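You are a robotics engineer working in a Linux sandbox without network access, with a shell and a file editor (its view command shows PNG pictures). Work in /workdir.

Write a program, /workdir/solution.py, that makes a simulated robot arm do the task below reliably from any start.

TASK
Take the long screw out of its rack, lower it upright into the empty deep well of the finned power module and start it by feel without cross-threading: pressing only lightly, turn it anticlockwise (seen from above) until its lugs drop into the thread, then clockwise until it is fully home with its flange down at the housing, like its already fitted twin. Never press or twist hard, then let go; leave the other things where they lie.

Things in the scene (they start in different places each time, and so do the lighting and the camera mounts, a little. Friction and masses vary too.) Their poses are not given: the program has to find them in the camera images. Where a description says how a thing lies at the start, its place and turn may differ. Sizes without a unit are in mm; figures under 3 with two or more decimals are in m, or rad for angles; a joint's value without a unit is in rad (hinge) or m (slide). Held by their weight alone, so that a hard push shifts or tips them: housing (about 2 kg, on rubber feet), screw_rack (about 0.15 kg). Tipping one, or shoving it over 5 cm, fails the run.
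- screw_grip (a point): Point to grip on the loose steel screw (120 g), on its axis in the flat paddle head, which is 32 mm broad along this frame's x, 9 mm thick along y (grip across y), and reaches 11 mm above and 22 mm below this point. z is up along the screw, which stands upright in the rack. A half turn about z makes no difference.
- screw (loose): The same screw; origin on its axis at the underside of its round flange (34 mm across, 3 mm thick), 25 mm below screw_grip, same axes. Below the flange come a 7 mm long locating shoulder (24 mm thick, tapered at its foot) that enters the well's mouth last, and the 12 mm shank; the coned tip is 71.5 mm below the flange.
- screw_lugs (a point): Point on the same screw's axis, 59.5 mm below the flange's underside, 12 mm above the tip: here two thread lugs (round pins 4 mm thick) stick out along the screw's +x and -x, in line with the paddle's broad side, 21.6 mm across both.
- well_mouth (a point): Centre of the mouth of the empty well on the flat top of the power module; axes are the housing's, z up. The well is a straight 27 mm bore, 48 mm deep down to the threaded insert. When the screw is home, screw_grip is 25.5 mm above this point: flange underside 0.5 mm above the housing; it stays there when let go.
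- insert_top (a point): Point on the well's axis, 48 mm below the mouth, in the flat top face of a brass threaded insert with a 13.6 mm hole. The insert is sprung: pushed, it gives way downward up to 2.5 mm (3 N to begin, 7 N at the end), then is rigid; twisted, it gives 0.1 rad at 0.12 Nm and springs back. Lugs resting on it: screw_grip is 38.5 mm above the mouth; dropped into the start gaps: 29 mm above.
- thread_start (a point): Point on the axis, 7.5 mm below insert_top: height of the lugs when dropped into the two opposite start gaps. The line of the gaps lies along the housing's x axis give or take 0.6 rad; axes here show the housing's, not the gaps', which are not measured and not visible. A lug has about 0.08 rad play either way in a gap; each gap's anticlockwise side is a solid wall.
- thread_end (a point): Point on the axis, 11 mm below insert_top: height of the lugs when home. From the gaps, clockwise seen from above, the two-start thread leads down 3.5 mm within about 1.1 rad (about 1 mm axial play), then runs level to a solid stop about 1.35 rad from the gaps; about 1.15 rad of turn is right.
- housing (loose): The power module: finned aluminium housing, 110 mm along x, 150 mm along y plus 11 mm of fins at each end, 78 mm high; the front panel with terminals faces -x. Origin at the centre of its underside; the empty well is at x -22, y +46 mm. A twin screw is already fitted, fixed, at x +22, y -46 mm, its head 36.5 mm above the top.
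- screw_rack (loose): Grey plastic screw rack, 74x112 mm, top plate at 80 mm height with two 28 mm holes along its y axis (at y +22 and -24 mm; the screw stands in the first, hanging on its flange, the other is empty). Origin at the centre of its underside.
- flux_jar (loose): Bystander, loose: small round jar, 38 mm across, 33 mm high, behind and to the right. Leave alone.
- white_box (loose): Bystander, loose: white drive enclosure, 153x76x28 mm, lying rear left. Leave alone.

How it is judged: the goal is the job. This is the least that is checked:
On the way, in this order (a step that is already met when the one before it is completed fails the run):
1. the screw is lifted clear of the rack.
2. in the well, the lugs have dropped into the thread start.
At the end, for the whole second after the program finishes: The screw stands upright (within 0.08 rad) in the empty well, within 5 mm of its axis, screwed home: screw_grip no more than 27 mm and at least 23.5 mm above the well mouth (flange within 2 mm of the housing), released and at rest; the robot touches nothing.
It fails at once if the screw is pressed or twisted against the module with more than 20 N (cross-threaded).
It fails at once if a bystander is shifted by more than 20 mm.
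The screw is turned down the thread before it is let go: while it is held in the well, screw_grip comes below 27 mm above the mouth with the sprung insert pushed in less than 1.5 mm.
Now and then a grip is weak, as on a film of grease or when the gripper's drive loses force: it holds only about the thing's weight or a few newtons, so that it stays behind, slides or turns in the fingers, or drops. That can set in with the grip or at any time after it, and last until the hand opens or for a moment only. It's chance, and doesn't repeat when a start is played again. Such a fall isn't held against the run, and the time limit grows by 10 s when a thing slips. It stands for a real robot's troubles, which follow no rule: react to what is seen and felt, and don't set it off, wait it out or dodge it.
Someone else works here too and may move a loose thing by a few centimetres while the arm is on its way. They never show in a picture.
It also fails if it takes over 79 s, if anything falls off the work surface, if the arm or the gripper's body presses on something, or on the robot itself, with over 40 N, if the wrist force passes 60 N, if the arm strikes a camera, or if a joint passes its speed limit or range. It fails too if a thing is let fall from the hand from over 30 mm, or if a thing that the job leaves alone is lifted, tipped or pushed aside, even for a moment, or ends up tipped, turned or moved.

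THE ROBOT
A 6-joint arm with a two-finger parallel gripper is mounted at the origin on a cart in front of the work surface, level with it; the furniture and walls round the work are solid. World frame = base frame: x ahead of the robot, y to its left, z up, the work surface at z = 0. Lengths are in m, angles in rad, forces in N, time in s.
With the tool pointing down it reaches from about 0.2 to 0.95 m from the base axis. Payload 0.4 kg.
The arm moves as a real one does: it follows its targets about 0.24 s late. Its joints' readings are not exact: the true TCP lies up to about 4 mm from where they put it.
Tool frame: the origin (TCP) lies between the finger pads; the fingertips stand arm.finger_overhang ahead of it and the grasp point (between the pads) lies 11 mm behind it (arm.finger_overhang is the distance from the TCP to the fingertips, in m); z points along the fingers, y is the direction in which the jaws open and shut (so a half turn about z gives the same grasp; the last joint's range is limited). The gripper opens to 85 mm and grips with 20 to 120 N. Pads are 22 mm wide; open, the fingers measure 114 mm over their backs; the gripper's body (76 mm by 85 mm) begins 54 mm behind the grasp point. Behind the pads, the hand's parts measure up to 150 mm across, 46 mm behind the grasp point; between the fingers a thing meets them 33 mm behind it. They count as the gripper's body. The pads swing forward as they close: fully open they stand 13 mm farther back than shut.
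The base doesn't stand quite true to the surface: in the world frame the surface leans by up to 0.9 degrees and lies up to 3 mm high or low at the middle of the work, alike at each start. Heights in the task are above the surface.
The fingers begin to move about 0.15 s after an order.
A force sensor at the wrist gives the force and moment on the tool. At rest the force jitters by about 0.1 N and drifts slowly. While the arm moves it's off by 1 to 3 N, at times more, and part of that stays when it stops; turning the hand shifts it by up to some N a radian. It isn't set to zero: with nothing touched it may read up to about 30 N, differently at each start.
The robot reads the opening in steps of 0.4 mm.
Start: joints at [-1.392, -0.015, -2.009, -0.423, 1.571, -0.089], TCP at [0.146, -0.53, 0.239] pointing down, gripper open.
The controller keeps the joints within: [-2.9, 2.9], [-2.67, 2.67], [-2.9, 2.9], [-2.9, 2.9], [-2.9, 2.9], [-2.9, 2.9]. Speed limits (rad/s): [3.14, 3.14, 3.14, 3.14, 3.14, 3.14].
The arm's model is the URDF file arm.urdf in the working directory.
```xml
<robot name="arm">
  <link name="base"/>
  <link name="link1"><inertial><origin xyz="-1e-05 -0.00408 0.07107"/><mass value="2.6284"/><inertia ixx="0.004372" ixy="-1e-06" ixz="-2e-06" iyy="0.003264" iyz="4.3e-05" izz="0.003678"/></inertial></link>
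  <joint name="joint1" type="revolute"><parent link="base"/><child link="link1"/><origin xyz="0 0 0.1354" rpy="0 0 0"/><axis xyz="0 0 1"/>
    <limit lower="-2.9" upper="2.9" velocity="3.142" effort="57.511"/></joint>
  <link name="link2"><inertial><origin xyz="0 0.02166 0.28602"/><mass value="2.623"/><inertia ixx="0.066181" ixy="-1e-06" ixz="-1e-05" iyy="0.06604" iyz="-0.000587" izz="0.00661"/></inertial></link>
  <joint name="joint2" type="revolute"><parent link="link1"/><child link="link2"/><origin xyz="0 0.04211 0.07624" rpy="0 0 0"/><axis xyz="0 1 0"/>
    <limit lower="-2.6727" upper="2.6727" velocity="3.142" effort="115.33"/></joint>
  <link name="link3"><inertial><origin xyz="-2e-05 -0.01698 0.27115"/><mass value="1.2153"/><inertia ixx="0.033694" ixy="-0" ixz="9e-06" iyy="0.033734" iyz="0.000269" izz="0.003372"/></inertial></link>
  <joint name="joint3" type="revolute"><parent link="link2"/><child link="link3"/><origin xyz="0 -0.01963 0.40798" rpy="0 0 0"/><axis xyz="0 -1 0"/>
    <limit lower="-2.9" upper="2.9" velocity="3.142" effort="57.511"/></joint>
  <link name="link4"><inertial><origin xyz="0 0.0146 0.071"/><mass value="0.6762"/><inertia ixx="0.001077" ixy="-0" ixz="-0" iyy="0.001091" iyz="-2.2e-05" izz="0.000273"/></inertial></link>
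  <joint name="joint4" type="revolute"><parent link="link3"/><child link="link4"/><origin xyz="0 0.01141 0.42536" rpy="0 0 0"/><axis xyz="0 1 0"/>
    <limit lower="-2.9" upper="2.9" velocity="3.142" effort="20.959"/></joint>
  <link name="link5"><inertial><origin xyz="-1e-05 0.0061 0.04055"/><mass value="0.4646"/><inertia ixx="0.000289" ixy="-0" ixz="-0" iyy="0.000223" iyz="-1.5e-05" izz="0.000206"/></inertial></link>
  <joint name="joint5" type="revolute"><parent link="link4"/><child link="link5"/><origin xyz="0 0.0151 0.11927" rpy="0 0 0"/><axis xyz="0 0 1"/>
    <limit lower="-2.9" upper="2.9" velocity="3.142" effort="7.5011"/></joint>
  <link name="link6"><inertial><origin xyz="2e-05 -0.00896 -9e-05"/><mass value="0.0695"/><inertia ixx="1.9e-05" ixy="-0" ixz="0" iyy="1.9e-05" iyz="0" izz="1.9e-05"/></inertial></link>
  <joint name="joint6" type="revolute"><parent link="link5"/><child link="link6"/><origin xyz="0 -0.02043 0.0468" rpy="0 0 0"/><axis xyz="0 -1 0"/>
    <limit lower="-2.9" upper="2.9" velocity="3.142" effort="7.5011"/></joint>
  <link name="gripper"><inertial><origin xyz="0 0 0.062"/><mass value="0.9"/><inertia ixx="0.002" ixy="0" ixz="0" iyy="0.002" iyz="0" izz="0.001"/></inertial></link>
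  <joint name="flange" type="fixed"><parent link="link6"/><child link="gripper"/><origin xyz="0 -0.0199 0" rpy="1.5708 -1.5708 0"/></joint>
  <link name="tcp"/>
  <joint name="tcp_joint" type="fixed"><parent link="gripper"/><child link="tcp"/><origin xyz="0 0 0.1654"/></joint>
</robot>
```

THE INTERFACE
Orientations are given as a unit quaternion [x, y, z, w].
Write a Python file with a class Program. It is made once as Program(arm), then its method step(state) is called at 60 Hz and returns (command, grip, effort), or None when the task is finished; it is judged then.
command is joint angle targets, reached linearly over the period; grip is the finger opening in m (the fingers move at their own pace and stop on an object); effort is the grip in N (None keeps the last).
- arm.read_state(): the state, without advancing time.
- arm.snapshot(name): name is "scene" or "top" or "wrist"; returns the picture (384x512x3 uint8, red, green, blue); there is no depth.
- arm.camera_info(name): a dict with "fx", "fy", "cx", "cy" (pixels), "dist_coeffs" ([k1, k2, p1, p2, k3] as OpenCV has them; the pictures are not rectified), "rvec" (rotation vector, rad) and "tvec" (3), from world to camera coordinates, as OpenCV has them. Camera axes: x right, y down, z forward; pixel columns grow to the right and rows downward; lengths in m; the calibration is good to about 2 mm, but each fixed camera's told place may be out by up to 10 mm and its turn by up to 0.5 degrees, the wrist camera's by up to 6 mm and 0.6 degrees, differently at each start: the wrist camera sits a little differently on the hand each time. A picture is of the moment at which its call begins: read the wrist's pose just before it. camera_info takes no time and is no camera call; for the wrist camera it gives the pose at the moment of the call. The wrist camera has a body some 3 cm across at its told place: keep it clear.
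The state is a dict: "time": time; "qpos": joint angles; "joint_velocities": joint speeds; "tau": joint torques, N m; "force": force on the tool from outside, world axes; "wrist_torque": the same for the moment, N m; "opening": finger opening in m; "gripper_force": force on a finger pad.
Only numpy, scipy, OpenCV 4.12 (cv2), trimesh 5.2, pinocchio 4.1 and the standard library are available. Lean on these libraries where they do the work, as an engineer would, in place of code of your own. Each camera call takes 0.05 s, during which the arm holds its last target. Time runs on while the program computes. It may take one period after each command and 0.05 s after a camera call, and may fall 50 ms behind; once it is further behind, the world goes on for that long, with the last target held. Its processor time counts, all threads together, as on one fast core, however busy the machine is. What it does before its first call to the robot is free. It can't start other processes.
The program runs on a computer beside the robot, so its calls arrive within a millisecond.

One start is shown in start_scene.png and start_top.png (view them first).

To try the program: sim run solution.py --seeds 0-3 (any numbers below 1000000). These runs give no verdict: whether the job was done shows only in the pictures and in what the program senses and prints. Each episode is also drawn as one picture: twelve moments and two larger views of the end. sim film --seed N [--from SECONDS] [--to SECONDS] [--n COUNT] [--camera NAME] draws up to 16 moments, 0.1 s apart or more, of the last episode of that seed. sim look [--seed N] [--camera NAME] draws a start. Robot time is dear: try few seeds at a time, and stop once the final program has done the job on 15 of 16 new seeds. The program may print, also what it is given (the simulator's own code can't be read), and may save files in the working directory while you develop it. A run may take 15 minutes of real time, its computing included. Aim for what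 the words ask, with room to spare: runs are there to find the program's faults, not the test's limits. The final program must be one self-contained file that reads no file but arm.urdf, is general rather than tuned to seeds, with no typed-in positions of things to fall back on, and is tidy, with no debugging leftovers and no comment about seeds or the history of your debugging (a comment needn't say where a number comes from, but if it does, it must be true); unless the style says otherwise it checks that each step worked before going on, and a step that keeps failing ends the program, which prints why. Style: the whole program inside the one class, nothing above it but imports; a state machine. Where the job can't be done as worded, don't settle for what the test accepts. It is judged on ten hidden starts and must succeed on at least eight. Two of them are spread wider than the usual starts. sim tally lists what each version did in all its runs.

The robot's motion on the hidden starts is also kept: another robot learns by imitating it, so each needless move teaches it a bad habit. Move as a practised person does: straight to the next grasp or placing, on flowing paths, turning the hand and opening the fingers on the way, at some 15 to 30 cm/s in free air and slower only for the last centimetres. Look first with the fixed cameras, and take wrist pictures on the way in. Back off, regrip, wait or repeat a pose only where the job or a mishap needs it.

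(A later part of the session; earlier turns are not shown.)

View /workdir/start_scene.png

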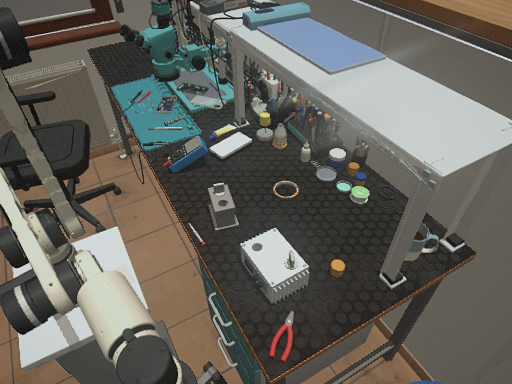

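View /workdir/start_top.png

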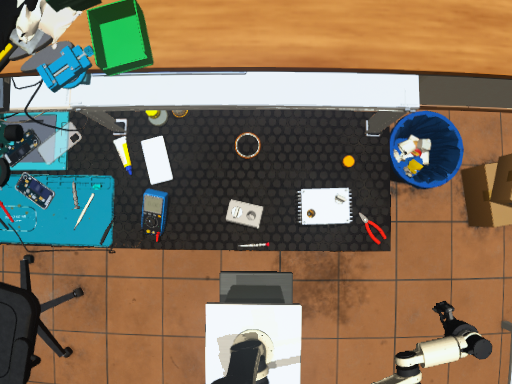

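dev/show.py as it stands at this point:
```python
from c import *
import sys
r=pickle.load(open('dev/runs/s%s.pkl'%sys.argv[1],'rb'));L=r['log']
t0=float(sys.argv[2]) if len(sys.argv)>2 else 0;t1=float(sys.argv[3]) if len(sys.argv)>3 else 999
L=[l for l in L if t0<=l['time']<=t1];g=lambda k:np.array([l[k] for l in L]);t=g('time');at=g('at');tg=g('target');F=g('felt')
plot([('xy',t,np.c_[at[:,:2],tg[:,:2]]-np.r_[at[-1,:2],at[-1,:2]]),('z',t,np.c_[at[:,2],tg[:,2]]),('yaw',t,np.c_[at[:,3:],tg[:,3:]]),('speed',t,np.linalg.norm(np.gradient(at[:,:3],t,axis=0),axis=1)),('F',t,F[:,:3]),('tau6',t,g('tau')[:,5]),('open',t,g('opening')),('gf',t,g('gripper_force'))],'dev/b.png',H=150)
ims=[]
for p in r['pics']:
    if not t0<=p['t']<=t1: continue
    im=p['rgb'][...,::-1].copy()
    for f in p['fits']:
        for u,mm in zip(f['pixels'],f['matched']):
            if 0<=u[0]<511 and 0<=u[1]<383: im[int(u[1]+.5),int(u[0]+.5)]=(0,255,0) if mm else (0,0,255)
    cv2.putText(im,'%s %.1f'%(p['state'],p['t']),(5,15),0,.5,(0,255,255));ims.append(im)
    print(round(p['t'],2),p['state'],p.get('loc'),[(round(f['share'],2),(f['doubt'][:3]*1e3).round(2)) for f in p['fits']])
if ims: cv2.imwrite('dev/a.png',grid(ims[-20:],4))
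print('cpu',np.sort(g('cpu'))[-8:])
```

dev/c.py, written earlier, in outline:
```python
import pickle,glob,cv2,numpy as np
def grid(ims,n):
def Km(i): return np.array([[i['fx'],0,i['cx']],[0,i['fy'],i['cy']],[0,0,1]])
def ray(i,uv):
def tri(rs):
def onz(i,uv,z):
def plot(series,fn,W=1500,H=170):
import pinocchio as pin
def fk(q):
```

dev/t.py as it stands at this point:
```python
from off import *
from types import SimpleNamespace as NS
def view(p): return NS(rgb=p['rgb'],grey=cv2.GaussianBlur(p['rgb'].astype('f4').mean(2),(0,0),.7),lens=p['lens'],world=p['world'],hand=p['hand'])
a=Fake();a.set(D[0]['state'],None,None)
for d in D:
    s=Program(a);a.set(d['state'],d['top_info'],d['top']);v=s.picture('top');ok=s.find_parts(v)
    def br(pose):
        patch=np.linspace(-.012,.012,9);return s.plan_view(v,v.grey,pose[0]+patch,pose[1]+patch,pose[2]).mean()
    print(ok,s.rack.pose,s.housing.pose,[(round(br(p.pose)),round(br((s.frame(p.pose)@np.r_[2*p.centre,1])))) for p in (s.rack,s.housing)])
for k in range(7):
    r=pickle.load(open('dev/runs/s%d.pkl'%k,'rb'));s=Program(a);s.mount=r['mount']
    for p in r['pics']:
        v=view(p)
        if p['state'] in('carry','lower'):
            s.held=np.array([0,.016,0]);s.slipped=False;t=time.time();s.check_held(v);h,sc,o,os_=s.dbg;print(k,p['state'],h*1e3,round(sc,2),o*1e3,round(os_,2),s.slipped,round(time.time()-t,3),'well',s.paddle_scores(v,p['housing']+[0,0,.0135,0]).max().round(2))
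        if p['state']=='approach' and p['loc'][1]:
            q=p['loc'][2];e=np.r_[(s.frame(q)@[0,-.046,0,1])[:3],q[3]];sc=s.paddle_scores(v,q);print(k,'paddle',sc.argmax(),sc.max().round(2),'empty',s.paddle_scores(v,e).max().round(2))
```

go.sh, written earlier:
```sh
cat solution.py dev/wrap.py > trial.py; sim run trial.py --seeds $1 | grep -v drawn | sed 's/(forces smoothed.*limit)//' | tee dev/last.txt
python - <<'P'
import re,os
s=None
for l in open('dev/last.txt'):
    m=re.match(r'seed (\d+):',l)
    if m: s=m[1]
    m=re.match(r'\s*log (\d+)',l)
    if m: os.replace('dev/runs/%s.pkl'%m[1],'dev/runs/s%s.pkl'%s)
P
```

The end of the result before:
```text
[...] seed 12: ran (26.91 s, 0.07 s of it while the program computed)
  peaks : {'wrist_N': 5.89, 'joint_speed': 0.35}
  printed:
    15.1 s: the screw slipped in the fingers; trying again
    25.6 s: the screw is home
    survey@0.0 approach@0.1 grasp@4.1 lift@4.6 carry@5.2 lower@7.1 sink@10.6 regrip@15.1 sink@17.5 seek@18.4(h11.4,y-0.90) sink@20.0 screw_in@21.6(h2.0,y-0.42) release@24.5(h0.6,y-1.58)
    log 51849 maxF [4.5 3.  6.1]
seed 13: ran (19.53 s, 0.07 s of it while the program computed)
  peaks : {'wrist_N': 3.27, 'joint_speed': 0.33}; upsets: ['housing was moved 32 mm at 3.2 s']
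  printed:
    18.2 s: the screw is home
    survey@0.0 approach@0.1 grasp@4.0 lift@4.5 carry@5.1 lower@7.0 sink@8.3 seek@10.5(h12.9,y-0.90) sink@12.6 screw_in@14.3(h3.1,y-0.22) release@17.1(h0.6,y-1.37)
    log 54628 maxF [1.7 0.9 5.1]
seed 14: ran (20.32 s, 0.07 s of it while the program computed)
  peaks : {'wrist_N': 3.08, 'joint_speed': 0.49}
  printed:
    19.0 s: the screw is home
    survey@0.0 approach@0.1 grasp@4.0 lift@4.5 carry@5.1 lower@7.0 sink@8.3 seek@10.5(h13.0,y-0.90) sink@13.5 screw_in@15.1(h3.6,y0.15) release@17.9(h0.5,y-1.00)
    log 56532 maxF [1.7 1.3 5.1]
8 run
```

```bash
cd /workdir; python - <<'E'
import pickle,numpy as np
np.set_printoptions(precision=4,suppress=True,linewidth=160)
for k,tm in((8,7.3),(9,6.9),(13,3.2),(2,8.4),(3,2.7)):
    r=pickle.load(open('dev/runs/s%d.pkl'%k,'rb'));L=r['log']
    H=[p['housing'] for p in r['pics'] if p['t']<tm and p['housing'] is not None][-1]
    print(k,'well',H)
    for l in L:
        if tm-.45<l['time']<tm+(.55 if k in(8,9) else .05) and round(l['time']*60)%4==0: print('  %.2f'%l['time'],l['state'],(l['at'][:3]-H[:3])*1e3,'tip',round((l['at'][2]-H[2]-.086)*1e3,1),l['force'].round(1))
E
python dev/show.py 8 6.2 8.6; cp dev/a.png dev/a0.png;  python dev/show.py 12 4 22
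```

View /workdir/dev/a0.png

View /workdir/dev/a.png

View /workdir/dev/b.png

```text
8 well [ 0.5306 -0.0208  0.0792  0.173 ]
  6.87 carry [  2.0809  22.932  140.6471] tip 54.6 [ 0.1 -0.  10.8]
  7.00 carry [  1.3206  10.6337 133.1534] tip 47.2 [ 0.7  0.9 11.1]
  7.07 carry [  0.7755   7.0454 127.6632] tip 41.7 [ 1.   0.6 10.2]
  7.13 lower [  0.6265   4.5742 121.7574] tip 35.8 [ 0.6  0.9 11.4]
  7.20 lower [  0.4547   2.9475 115.0886] tip 29.1 [-0.2  0.7 10.9]
  7.33 lower [ -0.0441   1.2221 102.5612] tip 16.6 [0.9 0.4 9.8]
  7.40 lower [ 0.0039  0.7859 98.147 ] tip 12.1 [-0.4  0.6 10.5]
  7.47 lower [ 0.12    0.5401 94.2187] tip 8.2 [ 0.3  1.3 11.2]
  7.53 back_out [ 0.1788  0.4141 90.3054] tip 4.3 [ 0.5  0.7 11.6]
  7.60 back_out [ 0.1587  0.354  86.3706] tip 0.4 [ 0.5  0.8 11. ]
  7.67 back_out [ 1.8776  0.1509 85.2811] tip -0.7 [-1.5  1.1 21.1]
  7.73 back_out [ 3.6061 -0.0424 85.0936] tip -0.9 [-2.3  1.4 25.7]
  7.80 back_out [ 4.5663 -0.0824 85.0028] tip -1.0 [-2.3  1.1 27. ]
9 well [0.5086 0.2146 0.0773 0.165 ]
  6.47 carry [ -5.7145 -82.2702 141.7937] tip 55.8 [ -6.5  -4.5 -11.4]
  6.53 carry [ -4.6657 -72.936  140.9322] tip 54.9 [ -5.8  -6.2 -11.7]
  6.59 carry [ -4.0414 -57.9989 138.2327] tip 52.2 [ -7.2  -3.9 -11.3]
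  6.61 carry [ -4.0461 -54.4047 137.2875] tip 51.3 [ -6.7  -4.1 -12.4]
  6.67 carry [ -4.3804 -41.3666 133.2826] tip 47.3 [ -8.5  -0.8 -11.8]
  6.72 carry [ -3.4914 -34.8654 130.106 ] tip 44.1 [ -7.1  -5.2 -10.9]
  6.79 carry [ -2.3769 -26.2672 125.0893] tip 39.1 [ -7.4  -4.5 -11.9]
  6.81 carry [ -2.1856 -24.1029 123.6566] tip 37.7 [ -7.3  -4.3 -11. ]
  6.92 carry [ -0.7482 -11.7092 113.1107] tip 27.1 [ -7.3  -4.5 -11.2]
  6.99 lower [  0.5014  -7.3513 108.5767] tip 22.6 [ -8.   -4.4 -11.4]
  7.01 lower [  0.7957  -6.5027 107.6112] tip 21.6 [ -7.6  -4.1 -11.3]
  7.08 lower [  1.2032  -3.9481 103.3212] tip 17.3 [ -7.   -4.6 -11.9]
  7.12 lower [  1.0758  -2.6988 100.0035] tip 14.0 [ -7.3  -5.  -12. ]
  7.28 back_out [ 0.4221 -0.913  90.5606] tip 4.6 [ -7.3  -4.9 -11.9]
  7.33 back_out [ 0.2433 -0.643  88.0831] tip 2.1 [ -7.4  -4.9 -11.3]
  7.39 back_out [ 0.081  -0.4696 85.6095] tip -0.4 [-9.  -5.1 -6.2]
  7.41 back_out [ 0.3907 -0.386  85.7062] tip -0.3 [-8.  -4.8 -8.4]
13 well [ 0.4722  0.1405  0.078  -0.1309]
  2.80 approach [  94.8061 -272.9881  114.5831] tip 28.6 [-2.8 32.   9.6]
  2.93 approach [ 104.5101 -263.4521   97.908 ] tip 11.9 [-2.7 31.1  8.5]
  3.00 approach [ 107.9597 -260.729    91.5289] tip 5.5 [-4.  31.6  9.2]
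  3.07 approach [ 110.9119 -259.0424   86.3964] tip 0.4 [-2.8 30.9  8.4]
  3.13 approach [ 112.9888 -257.8978   81.6309] tip -4.4 [-4.8 30.9 10.2]
2 well [ 0.4504 -0.1052  0.0793 -0.2452]
  8.07 carry [ 35.2585  51.7078 137.5308] tip 51.5 [ -1.6  -5.5 -20.1]
  8.13 carry [ 29.3793  41.4304 134.577 ] tip 48.6 [ -0.5  -5.2 -20.7]
  8.20 carry [ 24.1759  32.4374 131.1346] tip 45.1 [ -0.2  -5.6 -20.5]
  8.27 carry [ 18.9506  24.4363 126.5034] tip 40.5 [ -0.9  -5.3 -21.3]
  8.40 carry [  9.7935  12.2035 115.5109] tip 29.5 [ -0.2  -5.3 -21.7]
3 well [0.55  0.158 0.078 0.   ]
  2.27 approach [-173.7041 -301.7066  142.9563] tip 57.0 [ 6.9 -0.5  0.4]
  2.39 approach [-159.6423 -277.0059  131.5354] tip 45.5 [4.9 0.5 1.9]
  2.41 approach [-157.7461 -273.3445  129.8087] tip 43.8 [7.9 3.7 1.8]
  2.48 approach [-152.3295 -264.3888  123.1986] tip 37.2 [ 6.1 -0.6  0.6]
  2.52 approach [-147.9652 -256.8746  117.794 ] tip 31.8 [ 5.3 -0.4  0.9]
  2.59 approach [-142.6607 -247.5755  109.713 ] tip 23.7 [ 6.9 -0.3 -0.9]
  2.61 approach [-141.4929 -245.5804  107.585 ] tip 21.6 [ 6.4 -0.1 -0.5]
  2.67 approach [-137.3697 -238.3287   98.8066] tip 12.8 [ 6.8  0.7 -0.9]
  2.73 approach [-135.2067 -233.9612   92.4748] tip 6.5 [ 6.9  0.2 -0.1]
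6.58 carry ('housing', True, array([ 0.5304, -0.0208,  0.0793,  0.1722])) [(np.float64(0.75), array([0.53, 1.22, 5.95])), (np.float64(0.75), array([0.39, 0.65, 6.14])), (np.float64(0.77), array([0.15, 0.23, 0.63]))]
6.9 carry ('housing', True, array([ 0.5306, -0.0208,  0.0792,  0.173 ])) [(np.float64(0.79), array([0.45, 0.99, 6.93])), (np.float64(0.79), array([0.39, 0.65, 6.76])), (np.float64(0.89), array([0.12, 0.17, 0.39]))]
7.22 lower ('housing', True, array([ 0.5306, -0.0205,  0.0786,  0.1727])) [(np.float64(0.8), array([ 0.37,  0.69, 10.78])), (np.float64(0.79), array([0.38, 0.7 , 9.96])), (np.float64(0.89), array([0.12, 0.15, 0.32]))]
7.53 lower ('housing', True, array([ 0.5396, -0.0074,  0.0785,  0.1724])) [(np.float64(0.79), array([0.37, 0.63, 6.78])), (np.float64(0.8), array([0.36, 0.64, 6.58])), (np.float64(0.84), array([0.11, 0.15, 0.27]))]
8.0 carry ('housing', True, array([ 0.5394, -0.0073,  0.0787,  0.1725])) [(np.float64(0.89), array([0.34, 0.62, 6.93])), (np.float64(0.82), array([0.35, 0.61, 5.75])), (np.float64(0.83), array([0.12, 0.15, 0.27]))]
8.3 carry ('housing', True, array([ 0.5397, -0.0072,  0.0789,  0.1725])) [(np.float64(0.86), array([0.35, 0.61, 5.81])), (np.float64(0.86), array([0.36, 0.6 , 5.65])), (np.float64(0.84), array([0.11, 0.15, 0.28]))]
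cpu [0.0009 0.0011 0.0664 0.0671 0.0683 0.0693 0.0697 0.0741]
6.12 carry ('housing', False, array([ 0.3987,  0.2301,  0.078 , -0.2618])) [(np.float64(0.71), array([0.39, 0.69, 5.77])), (np.float64(0.8), array([0.38, 0.69, 6.04])), (np.float64(0.49), array([1.03, 0.5 , 1.45]))]
6.44 carry ('housing', True, array([ 0.396 ,  0.2278,  0.0769, -0.1949])) [(np.float64(0.88), array([0.34, 0.63, 5.72])), (np.float64(0.88), array([0.35, 0.65, 5.87])), (np.float64(0.74), array([0.21, 0.2 , 0.51]))]
6.76 carry ('housing', True, array([ 0.3956,  0.2278,  0.0771, -0.195 ])) [(np.float64(0.86), array([0.38, 0.64, 5.96])), (np.float64(0.73), array([0.46, 0.76, 6.31])), (np.float64(0.74), array([0.14, 0.14, 0.39]))]
7.08 carry ('housing', True, array([ 0.3954,  0.2278,  0.0771, -0.1954])) [(np.float64(0.73), array([0.56, 1.52, 8.03])), (np.float64(0.89), array([0.4 , 0.73, 7.36])), (np.float64(0.88), array([0.12, 0.15, 0.32]))]
7.39 lower ('housing', True, array([ 0.3953,  0.2277,  0.0769, -0.1952])) [(np.float64(0.7), array([0.56, 1.39, 6.4 ])), (np.float64(0.93), array([0.39, 0.71, 7.55])), (np.float64(0.84), array([0.11, 0.16, 0.3 ]))]
7.71 lower ('housing', True, array([ 0.3953,  0.2278,  0.0767, -0.1951])) [(np.float64(0.83), array([0.11, 0.16, 0.28]))]
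8.03 lower ('housing', True, array([ 0.3953,  0.2277,  0.0767, -0.1952])) [(np.float64(0.84), array([0.11, 0.15, 0.27]))]
8.34 lower ('housing', True, array([ 0.3953,  0.2277,  0.0767, -0.1949])) [(np.float64(0.84), array([0.11, 0.16, 0.27]))]
8.64 lower ('housing', True, array([ 0.3953,  0.2277,  0.075 , -0.1949])) [(np.float64(0.86), array([0.11, 0.16, 0.26]))]
cpu [0.0339 0.0342 0.0352 0.0695 0.0719 0.0737 0.0776 0.0818]
```

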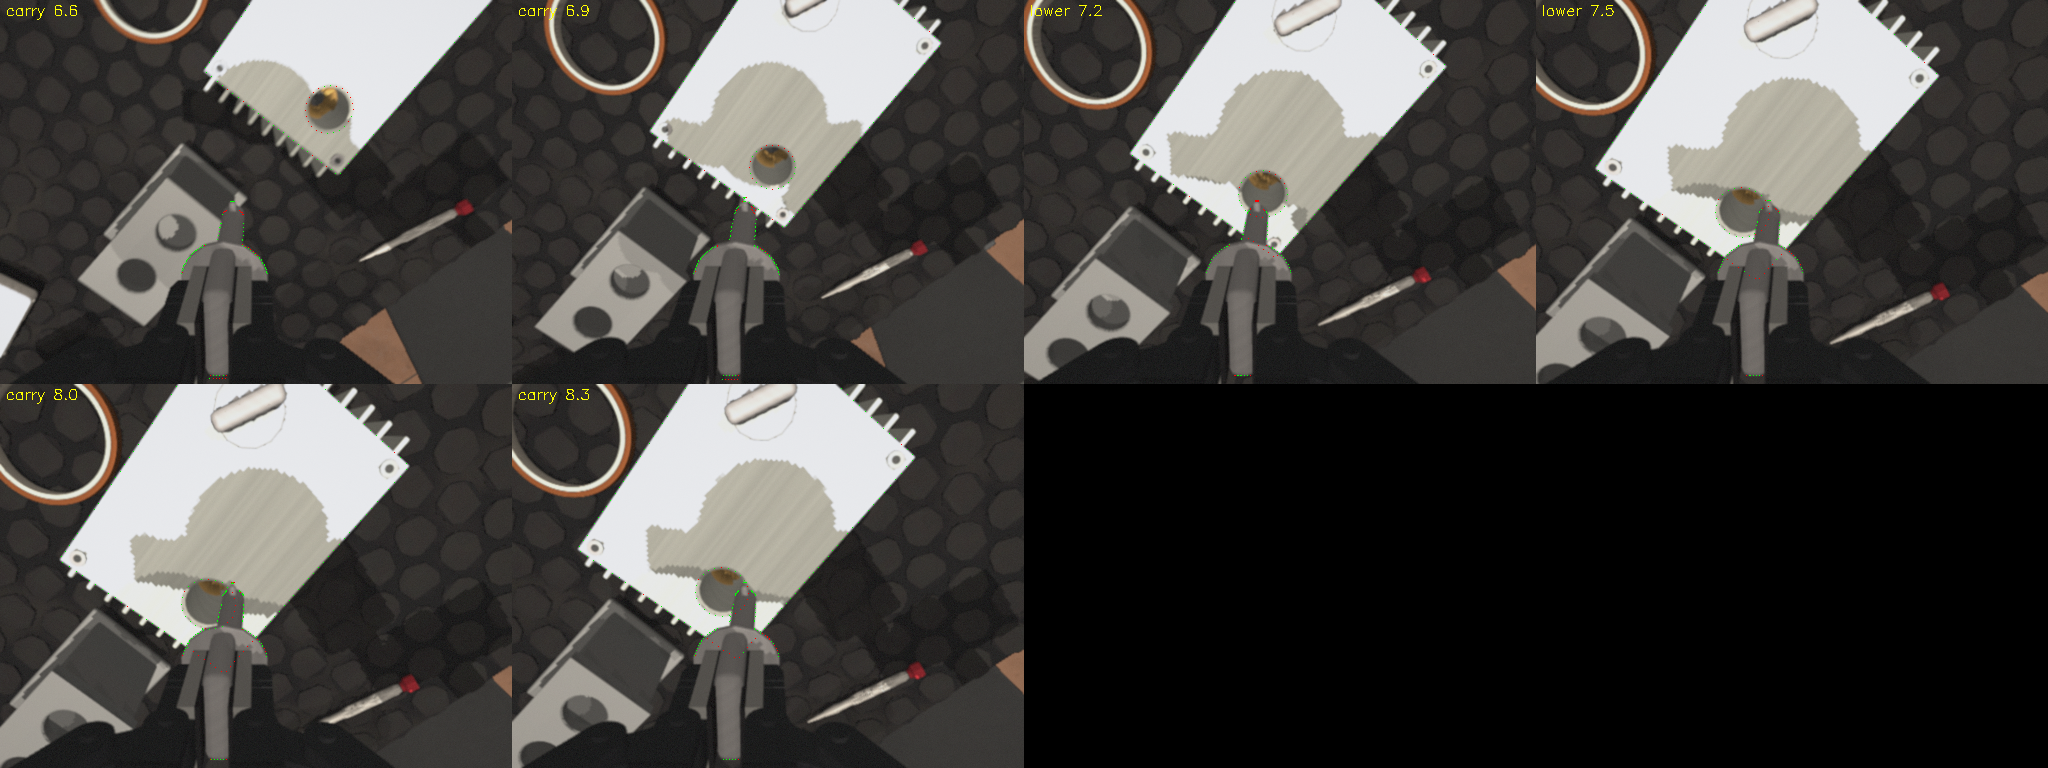

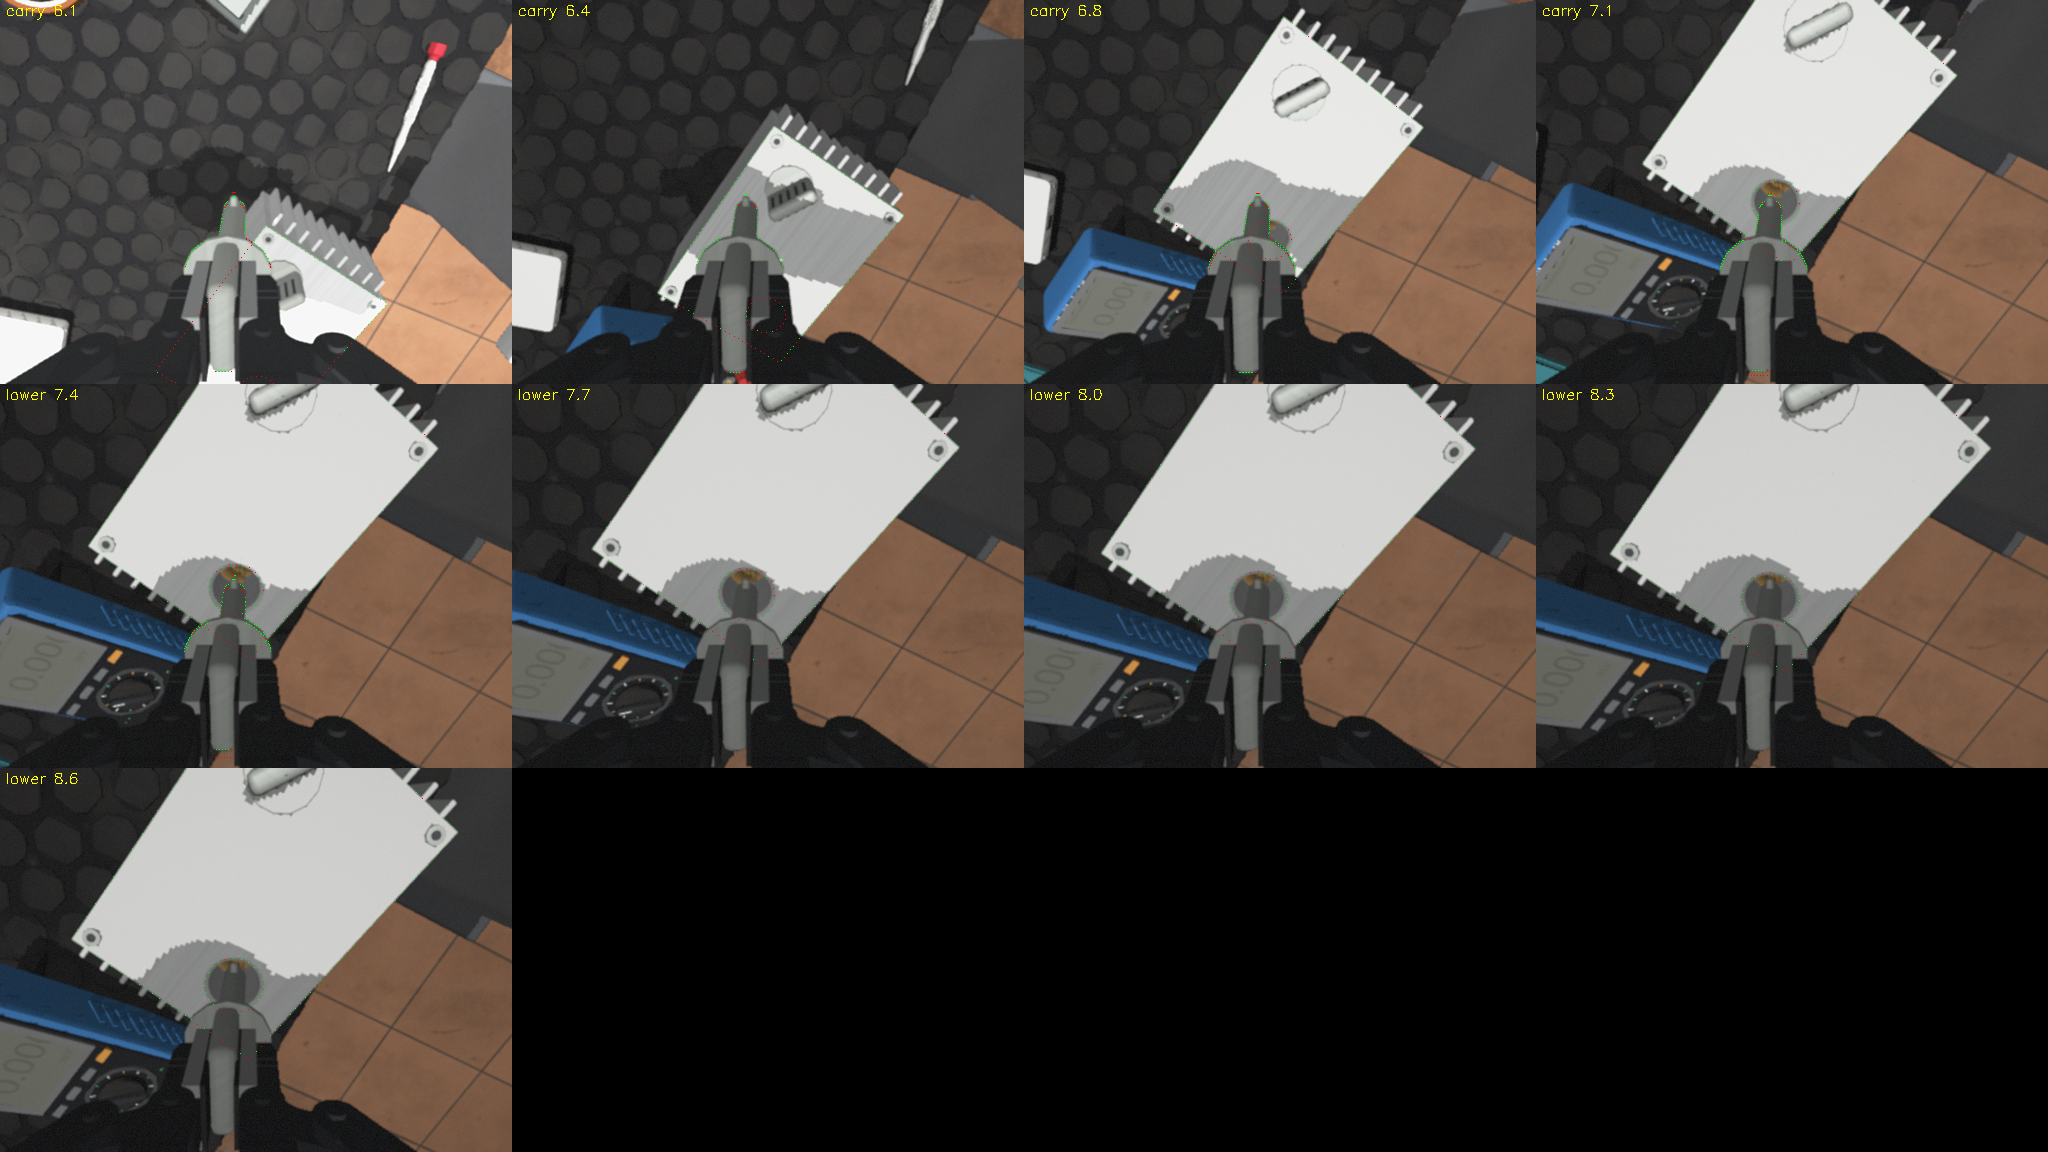

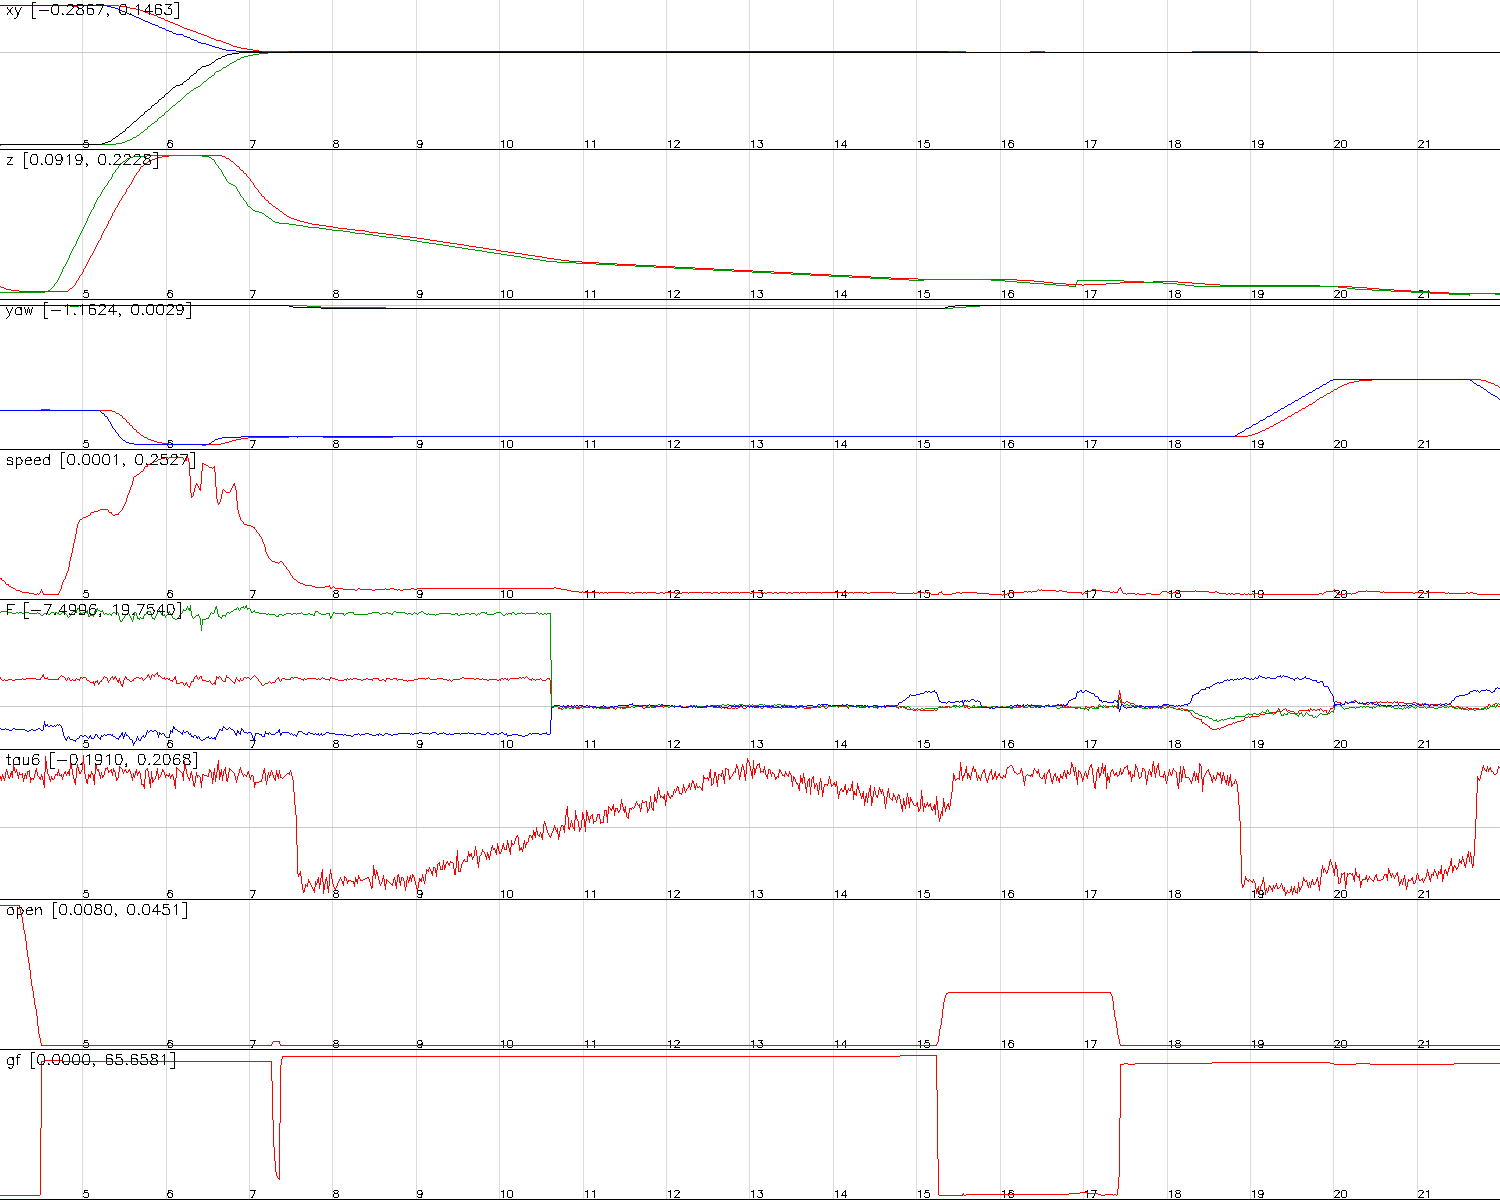

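```bash
cd /workdir; cat > dev/inj_drop0.py <<'E'
B2=Program
class Program(B2):
    def step(s,st):
        r=super().step(st)
        if s.state=='carry' and s.elapsed()>0.35+int(s.key())%9*.12 and r: return r[0],0.0095,20
        return r
    def lost(s):
        yield from s.wait(1.5)
        for n in('top','scene','wrist'): s.picture(n)
    def grip_lost(s): return s.state=='carry' and s.elapsed()>0.35+int(s.key())%9*.12+.45
E
sed -i 's#cat solution.py dev/wrap.py >#cat solution.py dev/wrap.py $2 >#' go.sh; bash go.sh 20-27 dev/inj_drop0.py | grep -v "^  printed\|log \|survey"; cat > dev/t.py <<'E'
from c import *
ims=[]
for k in range(20,28):
    r=pickle.load(open('dev/runs/s%d.pkl'%k,'rb'));a,b,c=[p['rgb'][...,::-1] for p in r['pics'][-3:]]
    ims+=[cv2.resize(a[100:292,140:396],(384,288)),cv2.resize(b[140:332,150:406],(384,288)),cv2.resize(c,(384,288))]
cv2.imwrite('dev/a.png',grid(ims,6))
E
python dev/t.py
```

View /workdir/dev/a.png

```text
seed 20: ran (9.36 s, 0.07 s of it while the program computed)
  peaks : {'wrist_N': 2.27, 'joint_speed': 0.55}; upsets: ['housing was moved 26 mm at 5.6 s']
    6.4 s: the screw fell from the hand; trying again
seed 21: ran (9.52 s, 0.07 s of it while the program computed)
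  peaks : {'wrist_N': 2.15, 'joint_speed': 0.36}
    6.6 s: the screw fell from the hand; trying again
seed 22: ran (8.96 s, 0.07 s of it while the program computed)
  peaks : {'wrist_N': 2.38, 'joint_speed': 0.54}
    6.0 s: the screw fell from the hand; trying again
seed 23: ran (21.57 s, 0.07 s of it while the program computed)
  peaks : {'wrist_N': 11.29, 'joint_speed': 0.36}; upsets: ['housing was moved 27 mm at 2.3 s']
    8.3 s: the screw struck the housing; trying again
    16.3 s: nothing bears the screw; trying again
    18.6 s: the fingers missed the paddle; trying again
seed 24: ran (8.89 s, 0.07 s of it while the program computed)
  peaks : {'wrist_N': 2.22, 'joint_speed': 0.52}; upsets: ['housing was moved 35 mm at 6.2 s']
    5.9 s: the screw fell from the hand; trying again
seed 25: ran (16.37 s, 0.07 s of it while the program computed)
  peaks : {'wrist_N': 15.6, 'joint_speed': 0.27}
    8.1 s: the screw struck the housing; trying again
    10.4 s: the screw struck the housing; trying again
    12.8 s: the screw struck the housing; trying again
    15.1 s: giving up in lower: the screw struck the housing, 4 times
seed 26: ran (9.77 s, 0.07 s of it while the program computed)
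  peaks : {'wrist_N': 2.25, 'joint_speed': 0.34}
    6.8 s: the screw fell from the hand; trying again
seed 27: ran (9.63 s, 0.07 s of it while the program computed)
  peaks : {'wrist_N': 2.38, 'joint_speed': 0.53}; upsets: ['housing was moved 32 mm at 2.9 s']
    6.7 s: the screw fell from the hand; trying again
8 run
```

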